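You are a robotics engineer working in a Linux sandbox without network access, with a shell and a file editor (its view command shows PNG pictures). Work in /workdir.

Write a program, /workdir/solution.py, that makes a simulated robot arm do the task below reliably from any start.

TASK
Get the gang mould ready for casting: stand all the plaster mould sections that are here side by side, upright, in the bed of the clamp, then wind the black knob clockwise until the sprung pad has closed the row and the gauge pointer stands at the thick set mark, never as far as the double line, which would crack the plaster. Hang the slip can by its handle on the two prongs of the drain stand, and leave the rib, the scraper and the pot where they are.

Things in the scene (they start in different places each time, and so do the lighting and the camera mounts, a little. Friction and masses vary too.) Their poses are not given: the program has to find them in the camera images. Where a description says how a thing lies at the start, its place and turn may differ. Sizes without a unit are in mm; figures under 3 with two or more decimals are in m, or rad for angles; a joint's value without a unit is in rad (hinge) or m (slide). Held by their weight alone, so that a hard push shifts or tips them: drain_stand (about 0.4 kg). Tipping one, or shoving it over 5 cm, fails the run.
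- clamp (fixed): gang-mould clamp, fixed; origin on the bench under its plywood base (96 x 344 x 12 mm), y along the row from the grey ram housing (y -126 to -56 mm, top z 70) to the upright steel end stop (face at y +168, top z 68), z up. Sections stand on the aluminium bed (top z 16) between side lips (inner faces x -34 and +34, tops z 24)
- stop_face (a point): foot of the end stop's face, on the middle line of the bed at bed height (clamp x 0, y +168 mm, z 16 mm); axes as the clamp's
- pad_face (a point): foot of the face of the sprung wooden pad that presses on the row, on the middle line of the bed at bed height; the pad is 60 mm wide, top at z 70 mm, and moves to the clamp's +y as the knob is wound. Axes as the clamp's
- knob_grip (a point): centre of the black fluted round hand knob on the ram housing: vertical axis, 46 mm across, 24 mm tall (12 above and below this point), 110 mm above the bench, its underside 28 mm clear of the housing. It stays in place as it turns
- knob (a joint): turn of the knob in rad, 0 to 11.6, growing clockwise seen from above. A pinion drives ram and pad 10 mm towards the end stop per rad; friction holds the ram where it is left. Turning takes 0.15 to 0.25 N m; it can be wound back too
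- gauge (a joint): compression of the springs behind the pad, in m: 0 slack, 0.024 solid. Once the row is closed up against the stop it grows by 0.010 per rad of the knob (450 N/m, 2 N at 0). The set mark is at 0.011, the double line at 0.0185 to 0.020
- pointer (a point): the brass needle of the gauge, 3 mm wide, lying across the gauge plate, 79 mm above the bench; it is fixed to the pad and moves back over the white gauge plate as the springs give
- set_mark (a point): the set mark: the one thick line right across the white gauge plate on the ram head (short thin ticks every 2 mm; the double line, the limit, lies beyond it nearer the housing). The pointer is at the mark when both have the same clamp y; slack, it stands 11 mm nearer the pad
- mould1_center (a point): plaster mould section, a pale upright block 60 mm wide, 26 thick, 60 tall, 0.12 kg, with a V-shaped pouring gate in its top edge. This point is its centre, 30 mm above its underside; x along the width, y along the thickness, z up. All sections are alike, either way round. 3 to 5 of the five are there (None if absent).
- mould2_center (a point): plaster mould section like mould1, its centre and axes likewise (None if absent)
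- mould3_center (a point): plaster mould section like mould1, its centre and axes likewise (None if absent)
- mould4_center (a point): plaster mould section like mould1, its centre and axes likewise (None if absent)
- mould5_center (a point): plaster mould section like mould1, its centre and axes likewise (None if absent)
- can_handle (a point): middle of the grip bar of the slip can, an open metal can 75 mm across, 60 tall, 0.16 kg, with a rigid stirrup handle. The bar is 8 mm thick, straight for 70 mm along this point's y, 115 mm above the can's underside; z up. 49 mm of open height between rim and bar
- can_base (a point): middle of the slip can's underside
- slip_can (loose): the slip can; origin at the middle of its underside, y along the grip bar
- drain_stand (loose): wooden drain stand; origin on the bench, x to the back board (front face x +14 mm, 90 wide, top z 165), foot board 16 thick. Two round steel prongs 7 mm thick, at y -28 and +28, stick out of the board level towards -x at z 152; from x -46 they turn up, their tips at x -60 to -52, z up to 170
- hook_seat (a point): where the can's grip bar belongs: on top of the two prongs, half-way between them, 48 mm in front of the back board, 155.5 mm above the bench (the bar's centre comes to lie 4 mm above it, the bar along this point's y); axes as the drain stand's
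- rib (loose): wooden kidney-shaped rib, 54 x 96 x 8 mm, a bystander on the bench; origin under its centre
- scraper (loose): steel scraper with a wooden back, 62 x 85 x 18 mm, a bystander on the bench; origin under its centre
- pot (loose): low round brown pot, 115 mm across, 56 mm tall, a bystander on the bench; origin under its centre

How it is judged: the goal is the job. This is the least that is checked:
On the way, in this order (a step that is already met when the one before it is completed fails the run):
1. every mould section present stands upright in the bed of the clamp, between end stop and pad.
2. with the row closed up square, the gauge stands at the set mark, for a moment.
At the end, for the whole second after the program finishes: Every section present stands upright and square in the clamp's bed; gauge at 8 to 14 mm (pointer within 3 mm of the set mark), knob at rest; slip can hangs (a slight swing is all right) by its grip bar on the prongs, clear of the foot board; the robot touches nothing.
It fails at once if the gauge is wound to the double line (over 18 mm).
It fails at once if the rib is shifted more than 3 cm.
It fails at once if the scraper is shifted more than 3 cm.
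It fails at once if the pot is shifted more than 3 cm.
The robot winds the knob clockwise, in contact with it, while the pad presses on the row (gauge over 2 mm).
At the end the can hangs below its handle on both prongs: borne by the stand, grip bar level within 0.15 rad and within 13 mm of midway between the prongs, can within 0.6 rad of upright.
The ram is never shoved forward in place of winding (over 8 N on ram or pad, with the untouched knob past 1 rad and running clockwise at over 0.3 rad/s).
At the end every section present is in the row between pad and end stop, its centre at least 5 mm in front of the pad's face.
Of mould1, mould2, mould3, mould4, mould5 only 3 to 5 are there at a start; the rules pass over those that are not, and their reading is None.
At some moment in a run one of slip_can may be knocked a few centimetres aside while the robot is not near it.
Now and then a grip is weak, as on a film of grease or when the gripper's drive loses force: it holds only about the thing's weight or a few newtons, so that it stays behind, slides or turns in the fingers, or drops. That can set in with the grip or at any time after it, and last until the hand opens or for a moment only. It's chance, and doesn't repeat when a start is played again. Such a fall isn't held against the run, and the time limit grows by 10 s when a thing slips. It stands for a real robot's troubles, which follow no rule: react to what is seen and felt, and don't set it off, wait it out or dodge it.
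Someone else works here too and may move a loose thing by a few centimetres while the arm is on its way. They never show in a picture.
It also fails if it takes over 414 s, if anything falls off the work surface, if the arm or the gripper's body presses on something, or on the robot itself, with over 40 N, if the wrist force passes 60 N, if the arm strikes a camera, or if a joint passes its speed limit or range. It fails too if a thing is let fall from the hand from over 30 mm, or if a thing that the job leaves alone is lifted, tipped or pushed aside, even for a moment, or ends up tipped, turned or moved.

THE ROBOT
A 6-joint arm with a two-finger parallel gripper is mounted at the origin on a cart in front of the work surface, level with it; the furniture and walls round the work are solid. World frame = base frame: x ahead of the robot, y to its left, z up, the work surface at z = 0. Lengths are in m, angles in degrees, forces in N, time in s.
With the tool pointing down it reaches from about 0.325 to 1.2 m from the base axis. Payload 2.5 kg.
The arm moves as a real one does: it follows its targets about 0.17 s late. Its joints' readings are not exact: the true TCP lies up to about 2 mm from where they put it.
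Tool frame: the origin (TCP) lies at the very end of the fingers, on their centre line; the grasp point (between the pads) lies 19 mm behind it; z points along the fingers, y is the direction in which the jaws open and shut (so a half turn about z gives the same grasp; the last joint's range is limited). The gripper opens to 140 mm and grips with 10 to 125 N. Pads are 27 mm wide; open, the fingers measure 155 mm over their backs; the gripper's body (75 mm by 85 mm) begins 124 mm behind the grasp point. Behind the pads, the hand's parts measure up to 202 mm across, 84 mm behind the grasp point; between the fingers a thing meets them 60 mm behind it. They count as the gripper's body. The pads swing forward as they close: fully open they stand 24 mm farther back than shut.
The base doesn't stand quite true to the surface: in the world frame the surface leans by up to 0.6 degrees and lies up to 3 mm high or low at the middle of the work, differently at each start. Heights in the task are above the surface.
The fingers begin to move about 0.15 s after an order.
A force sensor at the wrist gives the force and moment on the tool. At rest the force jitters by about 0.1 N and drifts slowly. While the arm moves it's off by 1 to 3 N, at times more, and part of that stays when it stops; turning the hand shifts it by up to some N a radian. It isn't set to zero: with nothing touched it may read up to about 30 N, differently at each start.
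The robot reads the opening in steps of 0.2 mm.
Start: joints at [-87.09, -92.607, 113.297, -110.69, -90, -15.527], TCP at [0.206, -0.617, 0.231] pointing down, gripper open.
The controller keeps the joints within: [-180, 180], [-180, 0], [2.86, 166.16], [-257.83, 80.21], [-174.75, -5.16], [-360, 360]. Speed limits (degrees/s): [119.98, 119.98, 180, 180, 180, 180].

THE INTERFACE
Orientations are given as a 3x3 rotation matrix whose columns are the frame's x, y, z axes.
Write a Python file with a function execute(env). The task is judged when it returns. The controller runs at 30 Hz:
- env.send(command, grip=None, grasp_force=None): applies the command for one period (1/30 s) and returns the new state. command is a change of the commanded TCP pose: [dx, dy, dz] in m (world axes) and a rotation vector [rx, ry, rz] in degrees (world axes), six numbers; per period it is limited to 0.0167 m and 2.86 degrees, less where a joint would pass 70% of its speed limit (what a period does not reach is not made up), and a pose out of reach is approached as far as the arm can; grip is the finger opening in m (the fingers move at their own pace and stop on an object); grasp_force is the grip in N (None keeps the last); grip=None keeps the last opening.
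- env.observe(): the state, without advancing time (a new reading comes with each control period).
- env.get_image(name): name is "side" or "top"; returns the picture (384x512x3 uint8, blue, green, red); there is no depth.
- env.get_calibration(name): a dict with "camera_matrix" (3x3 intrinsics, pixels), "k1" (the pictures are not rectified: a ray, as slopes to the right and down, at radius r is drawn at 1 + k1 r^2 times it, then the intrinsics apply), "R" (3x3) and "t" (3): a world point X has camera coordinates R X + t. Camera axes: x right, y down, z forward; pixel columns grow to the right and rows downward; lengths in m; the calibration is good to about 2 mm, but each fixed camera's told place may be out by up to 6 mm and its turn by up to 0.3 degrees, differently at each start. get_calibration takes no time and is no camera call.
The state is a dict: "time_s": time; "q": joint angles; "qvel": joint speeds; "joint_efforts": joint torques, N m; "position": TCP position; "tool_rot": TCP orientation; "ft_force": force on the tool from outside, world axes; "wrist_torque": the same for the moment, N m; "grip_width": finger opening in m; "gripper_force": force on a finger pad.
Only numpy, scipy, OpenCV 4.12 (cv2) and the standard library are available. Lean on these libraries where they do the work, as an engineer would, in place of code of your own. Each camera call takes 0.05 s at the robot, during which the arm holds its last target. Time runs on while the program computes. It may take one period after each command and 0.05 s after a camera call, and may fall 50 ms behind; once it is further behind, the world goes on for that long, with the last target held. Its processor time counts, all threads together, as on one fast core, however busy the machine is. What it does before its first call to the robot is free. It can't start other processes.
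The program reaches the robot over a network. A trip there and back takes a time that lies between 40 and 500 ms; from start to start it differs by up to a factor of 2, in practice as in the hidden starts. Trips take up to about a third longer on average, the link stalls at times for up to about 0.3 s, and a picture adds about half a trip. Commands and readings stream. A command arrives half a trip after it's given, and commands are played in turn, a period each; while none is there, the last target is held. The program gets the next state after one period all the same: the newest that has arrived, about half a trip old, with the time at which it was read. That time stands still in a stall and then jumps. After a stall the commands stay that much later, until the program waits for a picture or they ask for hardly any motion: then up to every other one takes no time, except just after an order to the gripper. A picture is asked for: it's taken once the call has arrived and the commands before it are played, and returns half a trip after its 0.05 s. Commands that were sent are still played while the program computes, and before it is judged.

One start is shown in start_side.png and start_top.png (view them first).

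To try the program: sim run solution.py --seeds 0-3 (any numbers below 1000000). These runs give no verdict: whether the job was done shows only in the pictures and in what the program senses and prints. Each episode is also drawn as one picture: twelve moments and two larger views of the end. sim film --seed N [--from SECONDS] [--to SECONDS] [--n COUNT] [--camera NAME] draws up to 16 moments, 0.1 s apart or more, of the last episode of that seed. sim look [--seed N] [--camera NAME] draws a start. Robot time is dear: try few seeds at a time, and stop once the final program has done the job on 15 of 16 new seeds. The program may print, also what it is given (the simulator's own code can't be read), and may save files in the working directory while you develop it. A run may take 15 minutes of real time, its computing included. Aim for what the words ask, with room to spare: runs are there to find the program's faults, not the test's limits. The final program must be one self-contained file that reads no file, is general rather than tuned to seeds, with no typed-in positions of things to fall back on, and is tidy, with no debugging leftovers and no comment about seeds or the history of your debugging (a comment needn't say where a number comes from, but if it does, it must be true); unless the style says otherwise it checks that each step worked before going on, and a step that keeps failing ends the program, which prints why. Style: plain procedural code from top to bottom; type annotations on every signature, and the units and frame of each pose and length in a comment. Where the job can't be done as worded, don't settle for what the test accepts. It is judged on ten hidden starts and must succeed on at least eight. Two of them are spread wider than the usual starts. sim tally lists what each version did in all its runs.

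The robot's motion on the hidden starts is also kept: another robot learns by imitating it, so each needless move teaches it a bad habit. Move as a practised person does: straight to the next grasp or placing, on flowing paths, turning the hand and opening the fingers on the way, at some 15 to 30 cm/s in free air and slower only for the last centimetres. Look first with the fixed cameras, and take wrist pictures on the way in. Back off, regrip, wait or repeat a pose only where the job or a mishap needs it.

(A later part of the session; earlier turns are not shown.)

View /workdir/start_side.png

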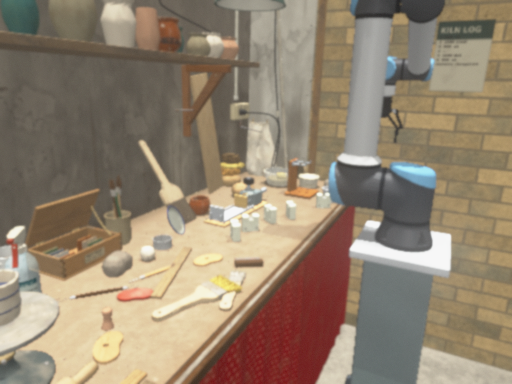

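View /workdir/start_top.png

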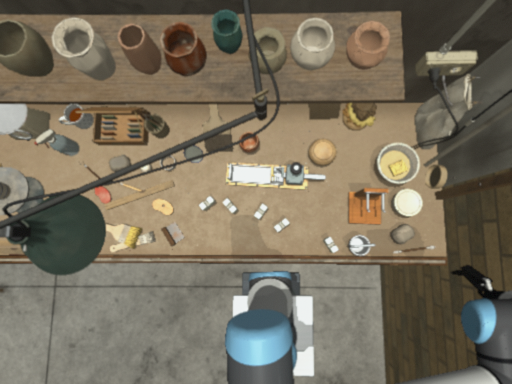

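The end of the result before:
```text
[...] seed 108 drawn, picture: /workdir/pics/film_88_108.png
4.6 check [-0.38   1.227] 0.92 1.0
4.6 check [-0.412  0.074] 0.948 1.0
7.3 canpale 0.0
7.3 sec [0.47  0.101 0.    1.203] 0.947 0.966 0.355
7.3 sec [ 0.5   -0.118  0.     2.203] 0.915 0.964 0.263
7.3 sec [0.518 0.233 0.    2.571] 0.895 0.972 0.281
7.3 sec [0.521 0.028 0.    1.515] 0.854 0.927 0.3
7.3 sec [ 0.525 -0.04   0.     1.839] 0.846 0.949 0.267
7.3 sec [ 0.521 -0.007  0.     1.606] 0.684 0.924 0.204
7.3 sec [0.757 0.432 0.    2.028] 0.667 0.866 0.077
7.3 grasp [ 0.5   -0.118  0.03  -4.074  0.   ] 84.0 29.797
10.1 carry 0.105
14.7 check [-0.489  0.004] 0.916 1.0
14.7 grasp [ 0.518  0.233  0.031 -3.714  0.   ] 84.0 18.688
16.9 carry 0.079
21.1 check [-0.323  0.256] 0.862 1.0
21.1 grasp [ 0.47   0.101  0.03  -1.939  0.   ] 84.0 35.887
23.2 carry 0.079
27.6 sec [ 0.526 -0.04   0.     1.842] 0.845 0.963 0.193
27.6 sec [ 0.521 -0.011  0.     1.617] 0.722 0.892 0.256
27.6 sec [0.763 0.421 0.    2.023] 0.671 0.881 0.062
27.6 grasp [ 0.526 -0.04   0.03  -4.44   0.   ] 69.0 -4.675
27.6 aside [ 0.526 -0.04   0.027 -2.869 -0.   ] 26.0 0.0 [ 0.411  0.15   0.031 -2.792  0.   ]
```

```bash
cd /workdir && ls && wc -l src/* && cat src/d_task.py
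```

```bash
cd /workdir && cat src/b_scene.py
```

```text
build.py
data
dev.py
ends.py
exp1.py
exp2.py
g1.py
g10.py
g11.py
g12.py
g13.py
g14.py
g15.py
g16.py
g17.py
g18.py
g19.py
g2.py
g20.py
g21.py
g22.py
g23.py
g24.py
g25.py
g3.py
g4.py
g5.py
g6.py
g7.py
g8.py
g9.py
grab.py
inj.sh
kn.py
lg.py
m.png
mo.py
pics
pk.py
run.sh
runs
s.png
sd.py
show.py
solution.py
src
st.py
start_side.png
start_top.png
t.png
t1.py
t10.py
t11.py
t12.py
t13.py
t2.py
t3.py
t4.py
t5.py
t6.py
t7.py
t8.py
t9.py
util.py
vis.py
  483 src/a_vision.py
  457 src/b_scene.py
  199 src/c_motion.py
  581 src/d_task.py
   28 src/z_dev.py
 1748 total

# ---------------------------------------------------------------- looking on the way

HAND_AREA = ((0.25, -0.54), (0.67, 0.42))  # m, world x and y: corners of the space in which the hand may stand aside


def surroundings(scene: dict, pose: Array, half_x: float, half_y: float, height: float) -> Array:
    """World points (m) that fill an oval (half sizes in mm) round a thing's pose, at its foot and at a height (mm)."""
    oval = np.vstack([circle(0, 0, 0, 1, 12), circle(0, 0, 0, 0.5, 5)]) * [half_x, half_y, 0]
    return to_world(scene, pose, np.vstack([oval, oval + height * UP]))


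def row_surroundings(scene: dict, end: float) -> Array:
    """World points (m) that fill the bed from the end stop to a clamp y (mm), at the height of the sections' tops."""
    return to_world(scene, scene["clamp"], list(product((-36, 36), np.linspace(end, STOP_Y, 5), [BED_Z + TALL])))


def viewpoint(rig: dict, scene: dict, goal: Array, opening: float, watch: Array, share: float) -> Array:
    """A hand pose close to a goal pose, and on the way if it can be, for a picture from the top camera.

    With the fingers at an opening (mm), the camera sees at least a share of the world points watch (m).
    """
    def sees(hand: Array) -> bool:
        return seen_share(scene["cameras"]["top"], arm_balls(hand, opening), watch) >= share

    points, here = obstacles(scene), rig["hand"]
    places = goal[:2] + np.vstack([circle(0, 0, 0, radius, min(1 + round(radius * 160), 24))[:, :2]
                                   for radius in np.arange(0, 0.6, 0.02)])
    done, rest = np.linalg.norm(places - here[:2], axis=1), np.linalg.norm(places - goal[:2], axis=1)
    free = (np.linalg.norm(places, axis=1) > 0.36) & ((places > HAND_AREA[0]) & (places < HAND_AREA[1])).all(1)
    for i in np.argsort(done + 1.3 * rest + 3 * np.maximum(rest - 0.12, 0)):
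        yaw_left = np.clip((goal[3] - here[3]) * rest[i] / (done[i] + rest[i] + 1e-6), -0.5, 0.5)
        hand = np.r_[places[i], max(0.1 + min(rest[i], 0.3) / 5, goal[2] + 0.045), goal[3] - yaw_left, 0]
        if (free[i] or i == 0) and sees(hand):
            hand[2] = max(hand[2], cruise_z(points, hand, goal))
            if sees(hand) and abs(last_joint(hand)) < np.radians(355):
                return hand
    raise Failure("there is no place from which the camera sees the work")


def picture(rig: dict, scene: dict, names: Sequence[str]) -> dict:
    """Let the arm settle and take shots with the named cameras, calibrating them against the hand as well.

    Until the two views are tied together, both cameras are used.
    """
    settle(rig)
    images = {name: rig["env"].get_image(name) for name in (names if scene["ties"] else ("top", "side"))}
    rig["calm"] = rig["env"].observe()["ft_force"]
    if "top" in images:
        mark_cap(scene, images["top"], rig["hand"])
    if "side" in images:
        mark_hand(scene, images["side"], rig["hand"], rig["opening"])
    if not scene["marks"]:
        raise Failure("the cameras do not see the robot's hand")
    calibrate(scene)
    if not scene["ties"]:
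        tie_views(scene)
        calibrate(scene)
    balls = arm_balls(rig["hand"], rig["opening"])
    return {name: make_shot(scene["cameras"][name], image, balls) for name, image in images.items()}


def look(rig: dict, scene: dict, goal: Array, opening: float, watch: Array, share: float = 1.0) -> dict:
    """Head for a goal hand pose with an opening (mm), and take a top shot of a share of the world points watch (m)."""
    move(rig, over(rig, obstacles(scene), viewpoint(rig, scene, goal, opening, watch, share)), opening)
    return picture(rig, scene, ["top"])["top"]


# ---------------------------------------------------------------- standing a fallen thing up

# How a fallen thing is handled, in mm and in its own frame: its shape, its centre, the least height of that centre
# above the bench, the directions of which one is to end up on top, and its grips (jaws' axis, size, opening).
STAND_SECTION = {"shape": SECTION, "centre": SECTION_CENTRE, "low": THICK / 2, "tops": [UP],
                 "grips": [(0, WIDTH, 80.0), (1, THICK, 46.0)]}
LAY_SECTION = {**STAND_SECTION, "tops": [(0, 1, 0), (0, -1, 0)], "grips": [(0, WIDTH, 80.0), (2, TALL, 80.0)]}
STAND_CAN = {"shape": CAN, "centre": CAN_CENTRE, "low": CAN_CENTRE[2], "tops": [UP], "grips": [(1, 68.0, 106.0)]}


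def free_spot(scene: dict, points: Array) -> Array:
    """A world point (m) on the bench before the clamp that is well clear of the world points (m) and of all clutter."""
    first = {**scene["first"]["top"], "camera": scene["cameras"]["top"]}
    is_odd = abs(covering(first, scene["first_solids"])["paleness"]) > 0.12
    rows, columns = np.nonzero(cv2.erode(is_odd.astype(np.uint8), np.ones((4, 4), np.uint8)))
    clutter = unproject(first["camera"], scene["bench"], np.c_[columns, rows].astype(float), 0.01)
    spots = to_world(scene, scene["clamp"], [(x, y, 0) for x in range(-220, -119, 25) for y in range(-200, 101, 20)])
    spots = spots[np.linalg.norm(spots, axis=1) > 0.39]
    room, _ = KDTree(np.vstack([points, clutter])[:, :2]).query(spots[:, :2])
    return spots[np.argmax(room)]


def lean_is_safe(hand: Array) -> bool:
    """Whether a hand pose keeps the wrist away from the arm's base and from the back and the ends of the bench."""
    wrist = hand[:3] + 0.36 * hand_matrix(hand)[:, 2]
    return abs(hand[4]) < 0.2 or (np.linalg.norm(wrist[:2]) > 0.4 and 0.25 < wrist[0] < 0.68 and abs(wrist[1]) < 0.45)


def righting_grasp(rig: dict, plan: dict, lie: Array, points: Array) -> tuple[Array, float, float, float]:
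    """The grasp that brings a thing nearest to the lie that a plan asks for, clear of the world points (m).

    Returns the hand pose, the thing's size and the opening (mm), and the roll (rad) about the jaws' direction
    to make before setting it down. The hand leans by half the roll before it, and the other way after it.
    """
    axes, options = Rotation.from_rotvec(lie[3:]).as_matrix(), []
    for (rank, (axis, size, opening)), top in product(enumerate(plan["grips"]), plan["tops"]):
        if abs(axes[2, axis]) < 0.7:
            yaw = hand_at(lie[:3], np.arctan2(axes[1, axis], axes[0, axis]), rig["hand"][3], np.radians(200))[3]
            _, sideways, upwards = axes @ top @ turn(yaw)
            tilt = np.arctan2(-sideways, upwards)
            options += [(abs(quarters), rank, quarters * np.pi / 2 - tilt, yaw, size, opening)
                        for quarters in range(-2, 3) if abs(quarters * np.pi / 2 - tilt) < 1.8]
    for _, _, roll, yaw, size, opening in sorted(options):
        for short in range(-14, 12, 5):  # mm by which the finger tips stop short of the thing's centre
            hand = np.r_[lie[:3], yaw, -roll / 2]
            hand[:3] += (short - tips_back(size)) * MM * hand_matrix(hand)[:, 2]
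            lowest = plan["low"] + short * np.cos(roll / 2) - 14 * abs(np.sin(roll / 2))  # mm, pads above the bench
            if lowest > 6.5 and lean_is_safe(hand) and hand_room(points, hand, opening) > 2:
                return hand, size, opening, roll
    raise Failure("there is no room to take hold of a thing that has fallen or is hemmed in")


def set_aside(rig: dict, scene: dict, plan: dict, lie: Array, points: Array) -> None:
    """Move a thing that has fallen or is hemmed in by world points (m) to a free spot, turning it as a plan asks."""
    grasp, size, opening, roll = righting_grasp(rig, plan, lie, points)
    spot = free_spot(scene, points)
    release = hand_at(spot, np.arctan2(spot[1], spot[0]), grasp[3], np.radians(270))
    release[4] = roll / 2
    if abs(roll) < 0.5 and np.linalg.norm(spot[:2] - lie[:2]) < 0.04:
        release[3] += np.pi * np.sign(last_joint(release))  # there is no room to lean on this side: turn it round
    change = hand_matrix(release) @ hand_matrix(grasp).T
    underside = ((tumbled(plan["shape"], plan["centre"], lie)["points"] - lie[:3]) @ change.T)[:, 2].min()
    release[:3] = spot + (4 * MM - underside) * UP + change @ (grasp[:3] - lie[:3])
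    dbg("aside", grasp, size, roll, release)

    def backed(hand: Array) -> Array:
        return hand + np.r_[0.06 * hand_matrix(hand)[:, 2], 0, 0]

    def upright_above(hand: Array) -> Array:
        place = np.r_[backed(hand)[:4], 0]
        return raised(place, max(0.13, skyline(points, place, place, 0.12) + 0.02))

    entry = upright_above(grasp)
    move(rig, over(rig, points, entry) + [(backed(grasp), NEAR), (grasp, 0.06)], opening)
    height = max(skyline(points, grasp, release, 0.075), 0.01) + 0.06
    lifted, arrived = raised(grasp, max(height, grasp[2] + 0.04)), raised(release, max(height, release[2] + 0.03))
    turning = raised((lifted + arrived) / 2, max(lifted[2], arrived[2]))
    legs = [(lifted, 0.1), (turning, 0.15), (arrived, 0.15), (raised(release, release[2] + 0.012), 0.1)]
    if abs(close_fingers(rig) - size) > 6 or not travel(rig, legs + [(release, SLOW)], keep=size - 8):
        print("It slipped from the fingers while it was being set aside.")
    pause(rig, 0.2)
    open_fingers(rig, opening + 4)
    move(rig, [(backed(rig["hand"]), NEAR), (upright_above(rig["hand"]), 0.2)])


def take_stock(rig: dict, scene: dict, place: Array) -> None:
    """After a mishap near a world point (m), look until every section stands in the row or upright on the bench."""
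    def missing() -> int:
        return scene["count"] - len(scene["row"]) - len(scene["loose"])

    def around(point: Array, radius: float) -> Array:
        return surroundings(scene, np.r_[point[:2], 0, 0], radius, radius, TALL)

    others = [around(pose, 70) for pose in scene["loose"]] + [row_surroundings(scene, scene["ram"])]
    if np.linalg.norm(to_local(pose_on(scene["clamp"], (0, 90, 0)), place)[:2]) > 60:  # it may just have stayed behind
        follow_sections(scene, look(rig, scene, np.r_[place[:2], 0.05, rig["hand"][3], 0], 84, around(place, 50)))
    radius = 160  # mm; a fallen section may bounce a long way
    for _ in range(7):
        if missing() == 0:
            return
        shots = {"top": look(rig, scene, raised(rig["hand"], 0.1), 84, np.vstack(others + [around(place, radius)]))}
        check_row(scene, shots["top"])
        scene["loose"] = scene["just_seen"] = find_sections(scene, shots["top"])
        if missing() < 0:
            raise Failure("there seem to be more mould sections than at the start")
        if missing() > 0:
            lie = find_stray(scene, {**shots, **picture(rig, scene, ["side"])})
            x, y, _ = to_local(scene["clamp"], lie[:3])
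            along_width, across, upwards = (turn(scene["clamp"][3]).T @ Rotation.from_rotvec(lie[3:]).as_matrix()).T
            if upwards[2] > 0.99 and abs(along_width[0]) > 0.98 and abs(x) < 5 and -2 < y - next_slot(scene)[0] < 16:
                scene["row"].append(y)
            else:
                is_gate_hidden = abs(across[2]) < 0.3 and upwards[2] < 0
                set_aside(rig, scene, LAY_SECTION if is_gate_hidden else STAND_SECTION, lie, obstacles(scene))
                place, radius = rig["hand"][:3], 110
    raise Failure("a fallen mould section cannot be stood up")


# ---------------------------------------------------------------- loading the sections

HANG = TALL - 28 - tips_back(WIDTH)  # mm from a held section's underside up to the TCP, with 28 mm between the pads
ROW_GAP = 2.0  # mm left between neighbours, for the pad to close
CARRY_Z = 48.0  # mm of a carried section's underside above the bench: over the lips even if it slides in the fingers
PORCH_X = -85.0  # mm, clamp frame: the lane in front of the clamp along which sections are brought


def next_slot(scene: dict) -> tuple[float, float]:
    """The clamp y (mm) at which the next section enters the bed, and that at which it is set down."""
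    row = sorted(scene["row"], reverse=True)
    walls = [STOP_Y - 3] + [y - THICK / 2 for y in row]  # the stop, unlike a neighbour, does not give way
    for wall, other in zip(walls, [y + THICK / 2 for y in row] + [scene["ram"]]):
        slack = min(12.0, (wall - other - THICK) / 2)
        if slack > 1.5:
            return wall - THICK / 2 - slack, wall - THICK / 2 - min(ROW_GAP, slack)
    raise Failure("there is no room left in the bed")


def porch(scene: dict) -> Array:
    """The world point (m) on the bench beside the bed from which the next section is led in."""
    return to_world(scene, scene["clamp"], (PORCH_X, next_slot(scene)[0], 0))


def bed_yaw(scene: dict, near: float) -> float:
    """The hand's yaw (rad) over the bed that is nearest to a yaw."""
    return hand_at(scene["clamp"][:3], scene["clamp"][3], near)[3]


def section_grasp(rig: dict, scene: dict, pose: Array) -> tuple[Array, float, float]:
    """The hand pose for a section, across its width, with the opening and the room that this leaves (mm).

    Its yaw is chosen for the least turning on the way there, to the bed, and later to the knob.
    """
    def turning(hand: Array) -> float:
        at_bed = bed_yaw(scene, hand[3])
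        to_knob = max(winding_yaw(scene) - at_bed, 0)
        return abs(hand[3] - rig["hand"][3]) + abs(at_bed - hand[3]) + to_knob / len(scene["loose"])

    point, points = to_world(scene, pose, (0, 0, HANG)), obstacles(scene, pose)
    hand = min((hand_at(point, pose[3], rig["hand"][3] + half) for half in (0, np.pi, -np.pi)), key=turning)
    for opening in (84.0, 78.0, 73.0, 69.0):
        room = hand_room(points, hand, opening)
        if room > (opening - WIDTH) / 2 - 3:
            break
    return hand, opening, room


def is_near_can(rig: dict, scene: dict, pose: Array) -> bool:
    """Whether a knock could put the can in the way of the hand at a section."""
    goal, opening, _ = section_grasp(rig, scene, pose)
    return hand_room(to_world(scene, scene["can"], CAN_EDGES), goal, opening) < 65


def choose_section(rig: dict, scene: dict) -> Array:
    """The pose of the section to fetch next: one with room for the fingers, a free way to the bed and a short trip.

    Those near the can go first, while its place is freshly known.
    """
    def cost(pose: Array) -> float:
        _, _, room = section_grasp(rig, scene, pose)
        is_blocked = skyline(obstacles(scene, pose), pose, porch(scene), 0.045) > 0.035
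        trip = np.linalg.norm(pose[:2] - rig["hand"][:2]) - 0.5 * np.linalg.norm(pose[:2] - porch(scene)[:2])
        return trip + 0.15 * is_blocked + 0.1 * max(6 - room, 0) - 0.8 * is_near_can(rig, scene, pose)
< truncated lines 322-369 >
...    if seen and min(gaps) < 0.05 and len(scene["loose"]) + len(scene["row"]) == scene["count"]:
            return seen[np.argmin(gaps)]
    return None


def carry_to_bed(rig: dict, scene: dict) -> bool:
    """Carry the section in the hand to the end of the row and set it down; False if it is lost or meets something."""
    def holding(x: float, y: float, z: float) -> Array:
        """The hand pose that has the middle of the section's underside at a point (mm, clamp frame)."""
        return np.r_[to_world(scene, scene["clamp"], (x, y, z + HANG)), yaw, 0]

    def needed(start: Array, end: Array) -> float:
        return skyline(points, start, end, 0.046) + (HANG + 14) * MM

    here, points, (entry, slot) = rig["hand"], obstacles(scene), next_slot(scene)
    yaw, (x, y, _) = bed_yaw(scene, here[3]), to_local(scene["clamp"], here[:3])
    beside, inside = holding(PORCH_X, entry, CARRY_Z), holding(0, entry, CARRY_Z - 8)
    lane = [raised(here, beside[2])]
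    if x > PORCH_X and y < entry - 60:  # out and round the ram housing
        lane.append(np.r_[holding(PORCH_X, y + 20, CARRY_Z)[:3], here[3:]])
    if entry <= slot - 5 and needed(beside, beside) < beside[2]:  # in from the side, low, so that a slip does little
        first, *stations = bridge(np.vstack([*lane[:-1], np.linspace(lane[-1], beside, 9)]), needed)
        legs = [(first, 0.15), *[(station, FAST) for station in stations], (beside, FAST), (inside, 0.2)]
    else:
        first, *stations = bridge(np.vstack([*lane[:-1], np.linspace(lane[-1], raised(inside, beside[2]), 9)]), needed)
        legs = [(first, 0.15), *[(station, FAST) for station in stations], (inside, NEAR)]
    dbg("carry", legs[0][0][2])
    legs += [(holding(0, (entry + slot) / 2, LIP_Z + 3), 0.08), (holding(0, slot, BED_Z + 2), SLOW)]
    if not travel(rig, legs, keep=WIDTH - 6):
        return False
    pause(rig, 0.1)
    scene["row"].append(slot)
    return True


def load_section(rig: dict, scene: dict) -> None:
    """Make one try at standing a loose section in the bed, and take stock if it goes wrong."""
    chosen = choose_section(rig, scene)
    pose = reach_section(rig, scene, chosen)
    if pose is None:
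        print("A section is not where it was.")
        scene["loose"] = [other for other in scene["loose"] if other is not chosen]
        take_stock(rig, scene, chosen)
        return
    goal, opening, room = section_grasp(rig, scene, pose)
    dbg("grasp", goal, opening, room)
    scene["loose"], scene["just_seen"] = [other for other in scene["loose"] if other is not pose], []
    if room < 1:
        lie = np.r_[to_world(scene, pose, SECTION_CENTRE), pose[3] * UP]
        set_aside(rig, scene, STAND_SECTION, lie, obstacles(scene))
        take_stock(rig, scene, rig["hand"])
        return
    descend(rig, obstacles(scene), goal, to_world(scene, pose, TALL * UP)[2], opening)
    is_placed = abs(close_fingers(rig) - WIDTH) < 4 and carry_to_bed(rig, scene)
    place = rig["state"]["position"]
    open_fingers(rig, opening if np.linalg.norm(rig["hand"][:2] - goal[:2]) < 0.02 else 84)
    if not is_placed or min(state["grip_width"] for state in rig["felt"]) < (WIDTH - 6) * MM:
        print("A section slipped from the fingers.")
        if is_placed:
            scene["row"].pop()
        take_stock(rig, scene, place)


def load_sections(rig: dict, scene: dict) -> None:
    """Stand every section in the bed, and check the row on the way to the knob."""
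    for _ in range(scene["count"] + 8):
        if scene["loose"]:
            load_section(rig, scene)
            continue
        shot = look(rig, scene, knob_grasp(rig, scene), KNOB_OPENING, row_surroundings(scene, min(scene["row"]) - 16))
        check_row(scene, shot)
        if len(scene["row"]) == scene["count"]:
            follow_can_and_stand(scene, shot)
            return
        print("The row is not in order.")
        take_stock(rig, scene, to_world(scene, scene["clamp"], (0, 90, 0)))
    raise Failure("the sections keep failing to reach their places in the bed")


# ---------------------------------------------------------------- winding the knob

KNOB_OPENING = 70.0  # mm
KNOB_GIVE = 0.04 * MM  # m/N by which the hand gives sideways


def gauge(scene: dict) -> float:
    """The springs' compression (mm) with the whole row closed up; negative while the pad is still short of that."""
    return scene["ram"] - (STOP_Y - THICK * scene["count"])


def turn_needed(scene: dict) -> float:
    """The clockwise turn of the knob (rad) that brings the gauge to the set mark."""
    return (SET_MARK - gauge(scene)) / RAM_PER_RAD


def winding_yaw(scene: dict) -> float:
    """The least yaw (rad) at which the hand can take the knob and wind it all the way in one grip."""
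    return last_joint(np.r_[to_world(scene, scene["clamp"], KNOB), 0]) - np.radians(345) + turn_needed(scene)


def knob_grasp(rig: dict, scene: dict) -> Array:
    """The hand pose at the knob."""
    return np.r_[to_world(scene, scene["clamp"], KNOB - 20 * UP), max(rig["hand"][3], winding_yaw(scene)), 0]


def knob_orbit(readings: list[tuple[complex, complex]], yaw: float) -> Array:
    """Where the TCP should be at a yaw (rad) for the knob to feel no push: world x, y (m) from where it took the knob.

    Gripped off its axis, the knob makes the TCP circle that axis. readings are the direction of the
    jaws and the place (m) at which the push would have vanished, both as x + iy; the latest count most.
    """
    headings, places = np.array(readings).T
    weights = 0.98 ** np.arange(len(places))[::-1]
    terms = np.vstack([np.c_[np.ones(len(places)), headings] * weights[:, None], 0.15 * np.eye(2)])
    axis, offset = np.linalg.lstsq(terms, np.r_[places * weights, 0, 0], rcond=None)[0]
    place = axis + offset * np.exp(1j * yaw)
    return np.array([place.real, place.imag])


def wind(rig: dict, scene: dict) -> None:
    """Take the knob, turn it by what the gauge needs, yielding to its axis, and let go."""
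    goal, angle = knob_grasp(rig, scene), turn_needed(scene)
    descend(rig, obstacles(scene), goal, goal[2] + 0.032, KNOB_OPENING)
    calm = rig["state"]["ft_force"]
    if abs(close_fingers(rig, np.linspace(57, 45, 9)) - 45) > 4:
        raise Failure("the fingers did not close on the knob")
    dbg("knob", width(rig), rig["state"]["ft_force"] - calm, angle, goal)
    rates = np.convolve(np.ones(int(abs(angle) / SPIN / PERIOD) + 1), np.hanning(33))
    readings = []
    for turned in np.cumsum(rates) / rates.sum() * angle:
        state, rig["grip"] = rig["state"], min(rig["grip"] + 0.4, KNOB_GRIP)  # tightens as the hand finds the axis
        ease = state["position"] - goal[:3] + (state["ft_force"] - calm) * KNOB_GIVE
        readings.append((complex(*state["tool_rot"][:2, 1]), complex(*ease[:2])))
        shift = goal[:2] + knob_orbit(readings, goal[3] - turned) - rig["hand"][:2]
        step(rig, np.r_[rig["hand"][:2] + np.clip(0.3 * shift, -0.2 * MM, 0.2 * MM), goal[2], goal[3] - turned, 0])
    dbg("wound", knob_orbit(readings, 0) / 2e-3 + knob_orbit(readings, np.pi) / 2e-3)
    pause(rig, 0.1)
    open_fingers(rig, KNOB_OPENING)
    scene["ram"] += angle * RAM_PER_RAD
    scene["row"] = list(STOP_Y - THICK * (np.arange(scene["count"]) + 0.5))


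def knob_followed(states: list[dict]) -> bool:
    """Whether the states of one winding show the knob's friction all the way, as they would not if the grip slipped.

    The torque sensor's own error goes round with the hand, and is fitted along with the friction.
    """
    angles, speeds, torques, widths = np.array([(np.radians(state["q"][5]), state["qvel"][5], state["wrist_torque"][2],
                                                 state["grip_width"] / MM) for state in states]).T
    taken = np.argmax(widths < 56)
    released = np.maximum.accumulate(widths > np.minimum.accumulate(widths) + 3)
    turning = ~released & (speeds > 15) & (angles > angles[taken] + 0.12)
    turned = angles[turning] - angles[taken]
    resistance = torques[turning] - torques[taken - 1]  # N m
    if len(turned) < 30:
        return False
    terms = np.c_[np.ones(len(turned)), np.cos(turned) - 1, np.sin(turned)]
    sizes = np.linalg.lstsq(terms, resistance, rcond=None)[0]
    dbg("followed", sizes, (resistance - terms @ sizes).min(), len(turned))
    return sizes[0] > 0.1 and (resistance - terms @ sizes).min() > -0.07


def close_row(rig: dict, scene: dict) -> dict:
    """Wind the gauge to the set mark and check it on the way to the can; returns the top shot taken there.

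    The needle is only a pixel wide and shadows can mislead a reading of the ram. So the gauge is reckoned
    from the knob's turn, and read off the ram only if the grip has slipped or the pad has not closed the row.
    """
    for _ in range(4):
        wind(rig, scene)
        shot = look_for_can(rig, scene, 34, 0.6)
        if hidden_share(shot, clamp_solids(scene, scene["ram"])[0]) > 0.1:
            shot = look(rig, scene, can_grasp(rig, scene), CAN_OPENING, row_surroundings(scene, -190))
        closed = scene["ram"] - gauge(scene)
        dbg("pad", read_pad(scene, shot, closed) - closed, read_ram(scene, shot, scene["ram"] + 12) - closed, read_tail(scene, shot, scene["ram"]) - closed)
        if not knob_followed(rig["felt"]) or abs(read_pad(scene, shot, closed) - closed) > 3.5:
            scene["ram"] = min(scene["ram"], read_ram(scene, shot, scene["ram"] + 4))
            print(f"The knob may have slipped; the gauge reads {gauge(scene):.1f} mm.")
        if gauge(scene) > SET_MARK - 2:
            return shot
    raise Failure("the gauge does not come to the set mark")


# ---------------------------------------------------------------- hanging the can

CAN_OPENING = 44.0  # mm
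PAST_BAR = 17.0  # mm by which the finger tips reach past the centre of the grip bar
THREAD_Z = 193.0  # mm, stand frame: the bar's height at which the prongs' tips pass between bar and rim


def can_grasp(rig: dict, scene: dict) -> Array:
    """The hand pose at the middle of the can's grip bar."""
    return hand_at(to_world(scene, scene["can"], (0, 0, BAR_Z - PAST_BAR)), scene["can"][3], rig["hand"][3])


def look_for_can(rig: dict, scene: dict, radius: float, share: float = 1.0) -> dict:
    """Head for the can and take a top shot of a share of the space within a radius (mm) of it."""
    watch = surroundings(scene, scene["can"], radius, radius, 60)
    return look(rig, scene, can_grasp(rig, scene), CAN_OPENING, watch, share)


def locate_can(rig: dict, scene: dict, shot: dict) -> None:
    """Make sure of the can's place from a top shot or, failing that, from ever farther aside."""
    if follow_can_and_stand(scene, shot):
        return
    for radius in (100, 180):  # mm
        if follow_can_and_stand(scene, look_for_can(rig, scene, radius)):
            return
    raise Failure("the slip can is not to be seen standing anywhere")


def stand_can_up(rig: dict, scene: dict, radius: float) -> dict:
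    """Look within a radius (mm) of where the can fell and right it if it has toppled; returns the last top shot."""
    for _ in range(5):
        shot = look_for_can(rig, scene, radius)
        lie = find_toppled_can(scene, shot)
        if lie is None:
            return shot
        set_aside(rig, scene, STAND_CAN, lie, obstacles(scene, scene["can"]))
        scene["can"], radius = np.r_[rig["state"]["position"][:2], 0, rig["hand"][3]], 130
    raise Failure("the toppled slip can cannot be stood up")


def carry_to_stand(rig: dict, scene: dict) -> bool:
    """Thread the handle of the can in the hand over the prongs and lower it; False if it is lost or meets something."""
    def holding(x: float, y: float, z: float, turned: float = 1.0) -> Array:
        """The hand pose that has the bar's centre at a point (mm, stand frame), with a share of the turn done."""
        return np.r_[to_world(scene, scene["stand"], (x, y, z - PAST_BAR)), here[3] + turned * (yaw - here[3]), 0]

    here = rig["hand"]
    yaw = hand_at(scene["stand"][:3], scene["stand"][3], here[3])[3]
    x, y, _ = to_local(scene["stand"], here[:3])
    if x > -105 and abs(y) < 80:  # under the prongs: draw it out before lifting it
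        legs = [(raised(here, here[2] + 0.005), SLOW), (holding(-125, y, BAR_Z + 21, 0), NEAR)]
    else:
        legs = [(raised(here, here[2] + 0.032), NEAR)]
    if x > -140:  # round the prongs' tips
        legs.append((holding(-125, np.clip(y, -70, 70), 170, 0.5), 0.2))
    legs += [(holding(-100, 0, THREAD_Z), 0.22), (holding(SEAT[0], 0, THREAD_Z), NEAR),
             (holding(SEAT[0], 0, SEAT[2] + 8), 0.08), (holding(SEAT[0], 0, SEAT[2] + 1), 0.03)]
    return travel(rig, legs, keep=4)


def hang_can(rig: dict, scene: dict, shot: dict) -> None:
    """Hang the can on the prongs, starting from a top shot taken close to it, and check that it hangs."""
    for _ in range(5):
        locate_can(rig, scene, shot)
        goal = can_grasp(rig, scene)
        descend(rig, obstacles(scene, scene["can"]), goal, goal[2] + 0.022, CAN_OPENING)
        is_carried = abs(close_fingers(rig) - 8) < 4 and carry_to_stand(rig, scene)
        place = rig["state"]["position"]
        x, y, z = to_local(scene["stand"], place)
        pause(rig, 0.1)
        open_fingers(rig, 36)
        if is_carried or (x > -50 and abs(y) < 15 and z > SEAT[2] - PAST_BAR):  # lost over the prongs, it falls on them
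            scene["can"] = pose_on(scene["stand"], SEAT - BAR_Z * UP)
            shot = look(rig, scene, rig["hand"], 36, surroundings(scene, scene["can"], 34, 34, 60), 0.6)
            if can_is_at(scene, shot, scene["can"], 0.014):
                return
        else:
            scene["can"] = np.r_[place[:2], 0, sensed_hand(rig["state"])[3]]
        print("The can slipped from the fingers or does not hang.")
        shot = stand_can_up(rig, scene, 70 if z < BAR_Z + 25 else 130)
    raise Failure("the slip can does not stay on the prongs")


def execute(env: Any) -> None:
    """Do the job, or print why it had to stop."""
    cv2.setNumThreads(1)
    state = env.observe()
    # The rig: the last commanded hand pose, opening (mm) and grip (N), the newest state, the wrist force with
    # nothing touched (N, world axes), and the states since the fingers last began to close.
    rig = {"env": env, "hand": sensed_hand(state), "opening": 140.0, "grip": LIGHT_GRIP, "state": state,
           "calm": state["ft_force"], "felt": []}
    try:
        scene = survey({name: env.get_calibration(name) for name in ("top", "side")},
                       {name: env.get_image(name) for name in ("top", "side")}, rig["hand"])
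        DEV["scene"], DEV["rig"] = scene, rig
        load_sections(rig, scene)
        shot = close_row(rig, scene)
        hang_can(rig, scene, shot)
        print(f"Done: {scene['count']} sections are clamped and the can hangs on the stand.")
    except Failure as failure:
        print(f"Stopped: {failure}.")
```

```text

# ---------------------------------------------------------------- finding the things

class Failure(Exception):
    """A step cannot be done; the message says why."""


def row_poses(scene: dict) -> list[Array]:
    """The poses of the sections in the bed."""
    return [pose_on(scene["clamp"], (0, y, BED_Z)) for y in scene["row"]]


def clamp_solids(scene: dict, ram: float) -> list[dict]:
    """The clamp with its ram at a place (mm, clamp y of the slack pad) and the sections in it, placed in the world."""
    gauge = max(ram - (min(scene["row"], default=np.inf) - THICK / 2), 0)
    return ([placed(scene, clamp_shape(ram, gauge), scene["clamp"])]
            + [placed(scene, SECTION, pose) for pose in row_poses(scene)])


def other_solids(scene: dict) -> list[dict]:
    """The stand and the can, placed in the world."""
    return [placed(scene, STAND, scene["stand"]), placed(scene, CAN, scene["can"])]


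def loose_solids(scene: dict) -> list[dict]:
    """The sections that stand on the bench, placed in the world."""
    return [placed(scene, SECTION, pose) for pose in scene["loose"]]


def is_scenery(scene: dict, solid: dict) -> bool:
    """Whether a placed shape lies mostly on something pale that was there from the start and is not the job's."""
    return "scenery" in scene["first"]["top"] and hidden_share(scene["first"]["top"], solid, "scenery") > 0.55


def find_clamp(scene: dict, shot: dict) -> Array:
    """The clamp's pose in a top shot."""
    def build(values: Array) -> list[dict]:
        return [placed(scene, clamp_shape(values[3]), np.insert(values[:3], 2, 0))]

    outline = [rectangle(-37, 37, -48, 175), rectangle(-31, 43, -127, -57), rectangle(-3, 13, -215, -126)]
    pose, _ = search(shot, (0, 0.25), 0.03, outline, np.radians(np.arange(-45, 46, 3)), 1)[0]
    values, quality = fit(shot, build, [*pose[[0, 1, 3]], 8], [1.2 * MM, 1.2 * MM, 0.007, 1.3], 4)
    dbg("clamp", values, quality)
    if quality < 0.6:
        raise Failure("the clamp is not to be seen")
    return np.insert(values[:3], 2, 0)


def read_ram(scene: dict, shot: dict, farthest: float) -> float:
    """The ram's place (mm, clamp y of the slack pad) in a top shot, which is short of a farthest place (mm)."""
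    def cost(place: float) -> float:
        return total(misfit(clamp_solids(scene, place)))

    misfit = comparer(shot, clamp_solids(scene, 0))
    places = min(np.arange(0, farthest, 4.0), key=cost) + np.linspace(-4, 4, 13)
    costs = np.array([cost(place) for place in places])
    return float(np.average(places, weights=np.exp((costs.min() - costs) / 100)))


def clamp_profile(scene: dict, shot: dict, xs: Array, ys: Array, z: float) -> Array:
    """The colours of a shot at each of the ys, averaged over the xs, at a height z (mm, clamp frame)."""
    pixels = project(shot["camera"], to_world(scene, scene["clamp"], np.stack(np.meshgrid(xs, ys, z), -1)[:, :, 0]))
    return cv2.remap(shot["raw"], pixels.astype(np.float32), None, cv2.INTER_LINEAR).mean(1)


def read_pad(scene: dict, shot: dict, near: float) -> float:
    """The clamp y (mm) of the pad's face, close to a given one, by the hue of its wood in a top shot."""
    ys = near + np.arange(-20, 8, 0.25)
    blue, _, red = clamp_profile(scene, shot, np.arange(0, 24), ys, 70).T
    wood = red - blue - np.percentile(red - blue, 20)
    return float(np.average(ys, weights=np.maximum(wood - wood.max() / 2, 1e-6))) + PAD_THICK / 2


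def read_tail(scene: dict, shot: dict, near: float) -> float:
    """The ram's place (mm, clamp y of the slack pad), close to a given one, by where its tail ends in a top shot."""
    places = near + np.arange(-12, 12, 0.25)
    blue, _, red = clamp_profile(scene, shot, np.arange(-6, 6), places - RAM_LENGTH, 56).T
    steel = blue - red * shot["bench"][0] / shot["bench"][2]
    share = (steel - steel[:16].mean()) / (steel[-16:].mean() - steel[:16].mean())
    return float(places[-1] - 0.25 * share.sum())


def find_stand(scene: dict, shot: dict) -> Optional[Array]:
    """The drain stand's pose in a top shot, if it is there."""
    yaws, foot = np.radians(np.arange(-60, 61, 5)), rectangle(-92, 32, -63, 63)
    fits = [fit_pose(scene, shot, STAND, search(shot, (-0.3, -0.6), 0.016, [foot], part, 1)[0][0], 3)
            for part in (yaws[:12], yaws[12:])]  # the foot is square, so its outline alone may be a quarter turn out
    pose, quality = fits[np.argmax([quality for _, quality in fits])]
    return pose if quality > 0.7 else None


def fit_can(scene: dict, shot: dict, pose: Array) -> tuple[Array, float]:
    """The can's pose and the match's quality, from a rough place. The handle is faint, so its last yaw is preferred."""
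    yaws = np.radians(np.arange(0, 180, 7.5))
    doubt = 1 + 0.1 * (abs(wrap_half(yaws - scene["can"][3])) > 0.3) if "can" in scene else 1
    for _ in range(2):
        trials = [placed(scene, CAN, np.r_[pose[:3], yaw]) for yaw in yaws]
        misfit = comparer(shot, trials[::3])
        costs = np.array([np.abs(misfit([trial])).sum() for trial in trials]) * doubt
        pose, quality = fit_pose(scene, shot, CAN, np.r_[pose[:3], yaws[costs.argmin()]], 2)
    return pose, quality


def can_places(scene: dict, shot: dict) -> list[tuple[Array, float]]:
    """Rough poses, with scores, of pale things of the can's size in a top shot; on the bench or on the stand's foot."""
    shot = covering(shot, clamp_solids(scene, scene["ram"]))
    scenery = scene["first"]["top"].get("scenery", False)  # such as the floor, which the can may overhang
    shot["paleness"] = np.where(scenery, np.minimum(shot["paleness"], 0.16), shot["paleness"])
    places = []
    for pose, score in search(shot, (0.1, 0.35), 0.05, [circle(0, 0, 0, 38)[:, :2]], [0], 4):
        x, y, _ = to_local(scene["stand"], pose[:3])
        pose[2] = 16 * MM if -92 < x < 14 and abs(y) < 63 else 0
        score += 0.12 * ("can" in scene and np.linalg.norm(pose[:2] - scene["can"][:2]) < 0.1)
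        if score > 0.62 and not is_scenery(scene, placed(scene, CAN, pose)):
            places.append((pose, score))
    return places


def find_can(scene: dict, shot: dict) -> Optional[Array]:
    """The pose of the can, if a top shot shows it standing in full view."""
    for pose, score in can_places(scene, shot):
        if hidden_share(shot, placed(scene, CAN, pose)) > 0.15:
            return None
        pose, quality = fit_can(scene, shot, pose)
        dbg("can", pose, score, quality, pale_share(shot, placed(scene, CAN, pose), 0.12))
        if score + quality > 1.45 and pale_share(shot, placed(scene, CAN, pose), 0.12) > 0.85:
            return pose if hidden_share(shot, placed(scene, CAN, pose)) < 0.1 else None
    return None


def can_is_at(scene: dict, shot: dict, pose: Array, tolerance: float) -> bool:
    """Whether a top shot, which may show only part of it, has the can within a tolerance (m) of a pose."""
    solid, centre = placed(scene, CAN, pose), to_world(scene, pose, (0, 0, 60))
    dbg("canpale", pale_share(shot, solid, 0.15))
    if pale_share(shot, solid, 0.15) < 0.85:
        return False
    pixel, _ = fit_pixel(shot, solid, centre)
    shift = unproject(shot["camera"], scene["bench"], pixel[None], pose[2] + 60 * MM)[0] - centre
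    dbg("canat", shift * 1e3, _)
    return np.linalg.norm(shift) < tolerance


def follow_can_and_stand(scene: dict, shot: dict) -> bool:
    """Follow the stand and the can if a top shot shows them moved; returns whether it makes sure of the can's place."""
    if hidden_share(shot, placed(scene, STAND, scene["stand"])) < 0.3:
        stand = find_stand(scene, shot)
        dbg("stand", stand is not None and (stand - scene["stand"]) * [1e3, 1e3, 1, 57])
        if stand is not None and np.linalg.norm(stand[:2] - scene["stand"][:2]) > 4 * MM:
            scene["stand"] = stand
    can = find_can(scene, shot)
    if can is None:
        return can_is_at(scene, shot, scene["can"], 4 * MM)
    dbg("canmove", (can - scene["can"]) * [1e3, 1e3, 1, 57])
    if np.linalg.norm(can[:2] - scene["can"][:2]) > 3 * MM or abs(wrap_half(can[3] - scene["can"][3])) > 0.2:
        scene["can"] = can
    return True


def gate_depth(scene: dict, shot: dict, pose: Array) -> float:
    """How much darker the pouring gate of an upright section is than its top on either side, as a share."""
    points = [(x, y, z) for x, z in ((-20, 60), (20, 60), (-6.5, 53), (6.5, 53)) for y in (-5, 0, 5)]
    pixels = project(shot["camera"], to_world(scene, pose, points)).astype(np.float32)
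    shades = cv2.remap(shot["raw"], pixels[None], None, cv2.INTER_LINEAR).reshape(4, -1).mean(1)
    return float(1 - shades[2:].min() / shades[:2].mean())


def overlap(pose: Array, other: Array) -> bool:
    """Whether upright sections at two poses would overlap by more than the poses' errors."""
    first, second = ((tuple(thing[:2] / MM), (WIDTH - 5, THICK - 5), np.degrees(thing[3])) for thing in (pose, other))
    return cv2.rotatedRectangleIntersection(first, second)[0] != cv2.INTERSECT_NONE


def find_sections(scene: dict, shot: dict) -> list[Array]:
    """The poses of the sections that stand upright on the bench in full view of a top shot."""
    bare = covering(shot, clamp_solids(scene, scene["ram"]) + other_solids(scene))
    found, yaws = [], np.radians(np.arange(0, 180, 12))
    for pose, score in search(bare, (0, 0.18), 0.045, [rectangle(-31, 31, -14, 14)], yaws, 8):
        if score > 0.64 and not is_scenery(scene, placed(scene, SECTION, pose)):
            pose, quality = fit_pose(scene, bare, SECTION, pose, 2)
            gate = gate_depth(scene, shot, pose)
            dbg("sec", pose, score, quality, gate)
            is_new = not any(overlap(pose, other) for other in found)  # the gap between two can look like a gate
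            if is_new and gate > 0.1 and score + quality + min(gate, 0.25) > 1.8 and in_view(scene, shot, pose):
                found.append(pose)
    return found


def in_view(scene: dict, shot: dict, pose: Array) -> bool:
    """Whether the arm leaves a section at a pose free in a top shot."""
    return hidden_share(shot, placed(scene, SECTION, pose)) < 0.05


def section_is_at(scene: dict, shot: dict, pose: Array) -> bool:
    """Whether a side shot, taken with the hand above it, has a section at a pose."""
    solid, centre = placed(scene, SECTION, pose), to_world(scene, pose, SECTION_CENTRE)
    pixel, quality = fit_pixel(shot, solid, centre)
    miss = pixel - project(shot["camera"], centre) + [0, 0.25]  # in the hand's shadow it seems a little higher
    dbg("check", miss, quality, pale_share(shot, solid, 0.09))
    return quality > 0.75 and np.linalg.norm(miss) < 0.9 and pale_share(shot, solid, 0.09) > 0.94


def follow_sections(scene: dict, shot: dict) -> None:
    """Bring the list of loose sections up to date with a top shot."""
    found, unseen = find_sections(scene, shot), []
    for old in scene["loose"]:
        gaps = [np.linalg.norm(old[:2] - new[:2]) for new in found] + [np.inf]
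        if min(gaps) < 3 * MM:
            new = found[np.argmin(gaps)]
            new += np.r_[old[:3] - new[:3], wrap_half(old[3] - new[3])] / 2
        elif min(gaps) > 45 * MM and not in_view(scene, shot, old):
            unseen.append(old)
    scene["loose"], scene["just_seen"] = found + unseen, found


def check_row(scene: dict, shot: dict) -> None:
    """Strike from the row the sections that a top shot does not show upright and square in their places."""
    solids, sound = clamp_solids(scene, scene["ram"]), []
    for i, (y, pose) in enumerate(zip(scene["row"], row_poses(scene))):
        seen, _ = fit_pose(scene, shot, SECTION, pose, 2, solids[:i + 1] + solids[i + 2:])
        off_x, off_y, _ = np.abs(to_local(pose, seen[:3]))
        dbg("row", to_local(pose, seen[:3])[:2], np.degrees(seen[3] - pose[3]), _, gate_depth(scene, shot, seen))
        if off_x < 5.5 and off_y < 9 and abs(seen[3] - pose[3]) < 0.17 and gate_depth(scene, shot, seen) > 0.12:
            sound.append(y)
    scene["row"] = sound


def survey(told: dict, images: dict, hand: Array) -> dict:
    """Build the scene from the calibrations as told and the first pictures, taken with the open hand at a pose.

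    The scene holds the poses of "clamp", "stand", "can" and the "loose" sections, the clamp y (mm) of
    the sections in the "row" and of the slack pad ("ram"), and the calibration with its evidence.
    """
    told = {name: {**told[name], "blur": BLUR[name]} for name in told}
    first = {name: make_shot(told[name], images[name], arm_balls(hand, 140)) for name in told}
    scene = {"told": told, "cameras": told, "errors": np.zeros(15), "bench": np.zeros(3), "first": first,
             "marks": [], "ties": [], "row": [], "just_seen": []}
    top = first["top"]
    scene["clamp"] = find_clamp(scene, top)
    ram = read_ram(scene, top, 40)
    scene["ram"] = np.median([ram, read_pad(scene, top, ram), read_tail(scene, top, ram)])
    dbg("ram", ram, read_pad(scene, top, ram), read_tail(scene, top, ram))
    scene["stand"] = find_stand(scene, top)
    if scene["stand"] is None:
        raise Failure("the drain stand is not to be seen")
    scene["can"] = find_can(scene, top)
    if scene["can"] is None:
        raise Failure("the slip can is not to be seen")
    scene["loose"] = find_sections(scene, top)
    scene["count"] = len(scene["loose"])
    if not 3 <= scene["count"] <= 5:
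        raise Failure(f"{scene['count']} mould sections are to be seen, not 3 to 5")
    top["scenery"] = covering(top, loose_solids(scene) + other_solids(scene)
                              + clamp_solids(scene, scene["ram"]))["paleness"] > 0.12
    return scene


# ---------------------------------------------------------------- calibrating against the robot

def corrected(told: dict, change: Array) -> dict:
    """A calibration turned about the camera by change[:3] (rad) and shifted by change[3:] (m, camera axes)."""
    rotation = Rotation.from_rotvec(change[:3]).as_matrix()
    return {**told, "R": rotation @ told["R"], "t": rotation @ told["t"] + change[3:]}


def calibrate(scene: dict) -> None:
    """Solve for the cameras' errors and the lie of the bench, and carry the things' poses over.

    The evidence is "marks" (camera, world point of the robot in m, pixel) and "ties" (top pixel,
    height above the bench in m, side pixel).
    """
    spreads = np.array(([0.002] * 3 + [3 * MM] * 3) * 2 + [2 * MM, 0.005, 0.005])  # rad, m and slopes

    def unpack(scaled: Array) -> tuple[dict, Array]:
        change = scaled * spreads
        return {"top": corrected(scene["told"]["top"], change[:6]),
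                "side": corrected(scene["told"]["side"], change[6:12])}, change[12:]

    def misses(scaled: Array) -> Array:
        cameras, bench = unpack(scaled)
        errors = [project(cameras[name], point) - pixel for name, point, pixel in scene["marks"]]
        if scene["ties"]:
            top, heights, side = map(np.array, zip(*scene["ties"]))
            errors += list(project(cameras["side"], unproject(cameras["top"], bench, top, heights)) - side)
        errors = np.concatenate(errors) / 0.25  # a good match is right to a quarter of a pixel
        return np.r_[scaled, errors / (1 + errors ** 2 / 4) ** 0.25]

    solution = least_squares(misses, scene["errors"], max_nfev=12, ftol=1e-4)
    cameras, bench = unpack(solution.x)
    dbg("calib", solution.x, solution.fun[15:] * .25)
    things = [(scene["clamp"], 50), (scene["stand"], 100), (scene["can"], 80)] + [(pose, 55) for pose in scene["loose"]]
    for pose, height in things:  # height: mm, of the parts by which the thing was found
        pixels = project(scene["cameras"]["top"], to_world(scene, pose, [(-50, 0, height), (50, 0, height)]))
        points = unproject(cameras["top"], bench, pixels, pose[2] + height * MM)
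        pose[:2] = points.mean(0)[:2] + bench[1:] * height * MM
        pose[3] = np.arctan2(points[1, 1] - points[0, 1], points[1, 0] - points[0, 0])
    scene.update(errors=solution.x, cameras=cameras, bench=bench)


def mark_cap(scene: dict, image: Array, hand: Array) -> None:
    """Note where a top picture shows the wrist's blue cap, with the hand at a pose."""
    solid = {**CAP, "points": CAP["points"] * MM @ turn(arm_heading(hand)).T + hand[:3]}
    raw = image.astype(np.float32)
    blueness = 2 * np.maximum(raw[..., :1] - raw[..., 2:], 0)
    shot = {"camera": scene["cameras"]["top"], "colour": blueness, "empty": np.zeros_like(blueness),
            "hidden": np.zeros(image.shape[:2], bool)}
    point = hand[:3] + 0.4 * UP
    pixel, quality = fit_pixel(shot, solid, point)
    dbg("cap", pixel - project(shot["camera"], point), quality)
    if quality > 0.85:
        scene["marks"].append(("top", point, pixel))


def mark_hand(scene: dict, image: Array, hand: Array, opening: float) -> None:
    """Note where a side picture shows the gripper, at a hand pose and an opening (mm)."""
    shape, camera, first = hand_shape(opening), scene["cameras"]["side"], scene["first"]["side"]
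    solid = {**shape, "points": shape["points"] * MM @ turn(hand[3]).T + hand[:3]}
    shot = {"camera": camera, "colour": image.astype(np.float32), "empty": first["raw"],
            "hidden": first["hidden"] | balls_mask(camera, arm_balls(hand, None))}
    point = hand[:3] + 0.09 * UP
    pixel, quality = fit_pixel(shot, solid, point)
    dbg("hand", pixel - project(camera, point), quality)
    if quality > 0.65:
        scene["marks"].append(("side", point, pixel))


def tie_views(scene: dict) -> None:
    """Find the things of the first top picture in the first side picture, nearest first."""
    camera = scene["cameras"]["side"]
    shot = {**scene["first"]["side"], "camera": camera}
    things = [(clamp_shape(scene["ram"]), scene["clamp"], 50), (STAND, scene["stand"], 70)]
    things += [(SECTION, pose, 40) for pose in scene["loose"]]
    for i in np.argsort([np.linalg.norm(pose[:3] - eye(camera)) for _, pose, _ in things]):
        shape, pose, height = things[i]  # height: mm, of the point that is tied
        solid, point = placed(scene, shape, pose), to_world(scene, pose, (0, 0, height))
        if hidden_share(shot, solid) < 0.3:
            pixel, quality = fit_pixel(shot, solid, point)
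            dbg("tie", height, pixel - project(camera, point), quality)
            if quality > 0.75:
                scene["ties"].append((project(scene["cameras"]["top"], point), height * MM, pixel))
        shot = covering(shot, [solid])
    scene["first_solids"] = loose_solids(scene) + [placed(scene, CAN, scene["can"])]


# ---------------------------------------------------------------- finding a thing that has fallen

def tumbled(shape: dict, centre: Array, lie: Array) -> dict:
    """A shape placed by its lie: the world point (m) of its centre (mm, own frame) and its rotation vector (rad)."""
    return {**shape, "points": Rotation.from_rotvec(lie[3:]).apply((shape["points"] - centre) * MM) + lie[:3]}


def resting(scene: dict, place: Array, rotation: Rotation) -> Array:
    """The lie of a section with a rotation that rests on the bench or the clamp's floor at a world x, y (m)."""
    points = rotation.apply((SECTION_EDGES - SECTION_CENTRE) * MM) + np.r_[place, 0]
    x, y, _ = np.abs(to_local(pose_on(scene["clamp"], (0, 21, 0)), points)).T
    floor = (y < 172) * np.select([x < 35, x < 38, x < 48], [BED_Z, LIP_Z, 12]) * MM + bench_z(scene["bench"], points)
    return np.r_[place, (floor - points[:, 2]).max(), rotation.as_rotvec()]


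def against_first(scene: dict, shot: dict, name: str, known: list[dict]) -> dict:
    """A shot with some placed shapes hidden, and with the first picture less sections and can as the empty scene."""
    first = {**scene["first"][name], "camera": shot["camera"]}
    bare = ~covering({**first, "hidden": np.zeros_like(first["hidden"])}, scene["first_solids"])["hidden"]
    bare = cv2.erode(bare.astype(np.uint8), np.ones((3, 3), np.uint8)) > 0
    empty = np.where(bare[..., None], first["colour"], backdrop(first["colour"], bare))
    shot = covering({**shot, "hidden": shot["hidden"] | first["hidden"]}, known)
    gain = np.median(shot["colour"][~shot["hidden"]], axis=0) / np.median(empty[~shot["hidden"]], axis=0)
    return {**shot, "empty": (empty * gain).astype(np.float32)}


def find_toppled_can(scene: dict, shot: dict) -> Optional[Array]:
    """The lie of the can, with its bar taken as level, if its outline in a top shot is that of one on its side."""
    def lying(values: Array) -> Array:
        """The lie for a world x and y (m), the heading from base to handle and the roll about that (rad)."""
        rotation = Rotation.from_euler("zyz", [values[3], np.radians(82), values[2]])  # the can tapers by 8 degrees
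        return np.r_[to_world(scene, np.r_[values[:2], place[2], 0], 33 * UP), rotation.as_rotvec()]

    def outline_misfit(solid: dict) -> Array:
        return 60 * (1 - render(shot["camera"], [solid], area)[..., 0] - metal)[free]

    def misfit(values: Array) -> Array:
        return outline_misfit(tumbled(CAN, CAN_CENTRE, lying(values)))

    places = [pose for pose, _ in can_places(scene, shot) if np.linalg.norm(pose[:2] - scene["can"][:2]) < 0.17]
    if not places:
        return None
    place = places[0]
    area = window(shot["camera"], [placed(scene, pack(drum("zone", 0, 0, 105, 0, 80)), place)], 0)
    metal = np.clip((shot["paleness"][area] - 0.03) / 0.2, 0, 1)
    free = ~(covering(shot, clamp_solids(scene, scene["ram"]))["hidden"] | scene["first"]["top"]["scenery"])[area]
    starts = [np.r_[place[:2], angles] for angles in product(np.radians(np.arange(0, 360, 12)), (-0.8, 0, 0.8))]
    values = starts[np.argmin([np.abs(misfit(start)).sum() for start in starts])]
    for _ in range(2):
        values, rest = improve(misfit, values, np.array([1.5 * MM, 1.5 * MM, 0.03, 0.1]), 6)
    upright = outline_misfit(placed(scene, CAN, fit_can(scene, shot, place)[0]))
    gain = (upright @ upright - rest @ rest) / 60 ** 2  # pixels that are better explained
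    dbg("toppled", values, gain)
    return lying(values * [1, 1, 1, 0]) if gain > 28 else None


def find_stray(scene: dict, shots: dict) -> Array:
    """The lie of a section that is in none of the scene's lists, from a top and a side shot.

    One that stands with no gate on top is given as upside down, though it may be on edge.
    """
    stop = placed(scene, pack(box("stop", -31, 31, STOP_Y, STOP_Y + 8, 12, 68)), scene["clamp"])
    known = clamp_solids(scene, scene["ram"])[1:] + loose_solids(scene) + [stop, placed(scene, CAN, scene["can"])]
    shots = {name: against_first(scene, shot, name, known) for name, shot in shots.items()}
    top = shots["top"]
    change = np.minimum(np.linalg.norm(top["colour"] - top["empty"], axis=2), 100) * ~top["hidden"]
    clamp = covering({**top, "hidden": np.zeros_like(top["hidden"])}, clamp_solids(scene, scene["ram"])[:1])["hidden"]
    change *= clamp | ((top["paleness"] > 0.1) & ~scene["first"]["top"]["scenery"])
    grid = np.stack(np.meshgrid(*[np.arange(low, high, 4 * MM) for low, high in WORK_AREA], 0.035), -1).reshape(-1, 3)
    columns, rows = project(top["camera"], grid).round().astype(int).T
    place = grid[cv2.GaussianBlur(change, (0, 0), 5)[rows, columns].argmax(), :2]
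    zone = placed(scene, pack(drum("zone", 0, 0, 70, 0, 85)), np.r_[place, 0, 0])
    views = [comparer(shot, [zone]) for shot in shots.values()]

    def misfit(lie: Array) -> Array:
        return np.concatenate([view([tumbled(SECTION, SECTION_CENTRE, lie)]) for view in views])

    def cost(lie: Array) -> float:
        return total(misfit(lie))

    def settled(values: Array, start: Rotation) -> Array:
        return resting(scene, values[:2], Rotation.from_rotvec(values[2:]) * start)

    def polished(lie: Array) -> Array:
        def misfit_at_rest(values: Array) -> Array:
            return misfit(settled(values, rotation))

        for _ in range(2):
            rotation = Rotation.from_rotvec(lie[3:])
            values, _ = improve(misfit_at_rest, np.r_[lie[:2], 0, 0, 0], np.array([2 * MM] * 2 + [0.06] * 3), 6)
            lie = settled(values, rotation)
        return lie

    finalists = []
    offsets = [np.zeros(2)] + list(circle(0, 0, 0, 15, 6)[:, :2] * MM)
    ways = (((0, 0), 180), ((180, 0), 180), ((90, 0), 360), ((0, 90), 360))  # degrees: upright, inverted, flat, on edge
    for tip, span in ways:
        lies = [resting(scene, place + offset, Rotation.from_euler("xyz", (*tip, yaw), degrees=True))
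                for offset in offsets for yaw in np.degrees(scene["clamp"][3]) + np.arange(0, span, 22.5)]
        finalists.append(polished(min(lies, key=cost)))
    best = min(finalists, key=cost)
    if cost(best) > 0.95 * cost(best + np.r_[0.5 * UP, 0, 0, 0]):
        raise Failure("a mould section is missing and cannot be found")
    # Only the gate tells these four apart.
    twins = Rotation.from_rotvec(best[3:]) * Rotation.from_euler("y", [0, 90, 180, 270], degrees=True)
    across, upness = twins[0].as_matrix()[:, 1], twins.as_matrix()[:, 2, 2]
    if abs(across[2]) > 0.3:
        best = min((polished(np.r_[best[:3], twin.as_rotvec()]) for twin in twins), key=cost)
    else:
        floor = best[2] - bench_z(scene["bench"], best) - TALL / 2 * MM
        pose = np.r_[best[:2], floor, np.arctan2(-across[0], across[1])]
        best[3:] = twins[upness.argmax() if gate_depth(scene, top, pose) > 0.1 else upness.argmin()].as_rotvec()
    dbg("stray", place, best[:3], Rotation.from_rotvec(best[3:]).as_matrix().T.ravel(), [round(cost(lie) - cost(best)) for lie in finalists], cost(best) / cost(best + [0, 0, 0.5, 0, 0, 0]))
    return best
```

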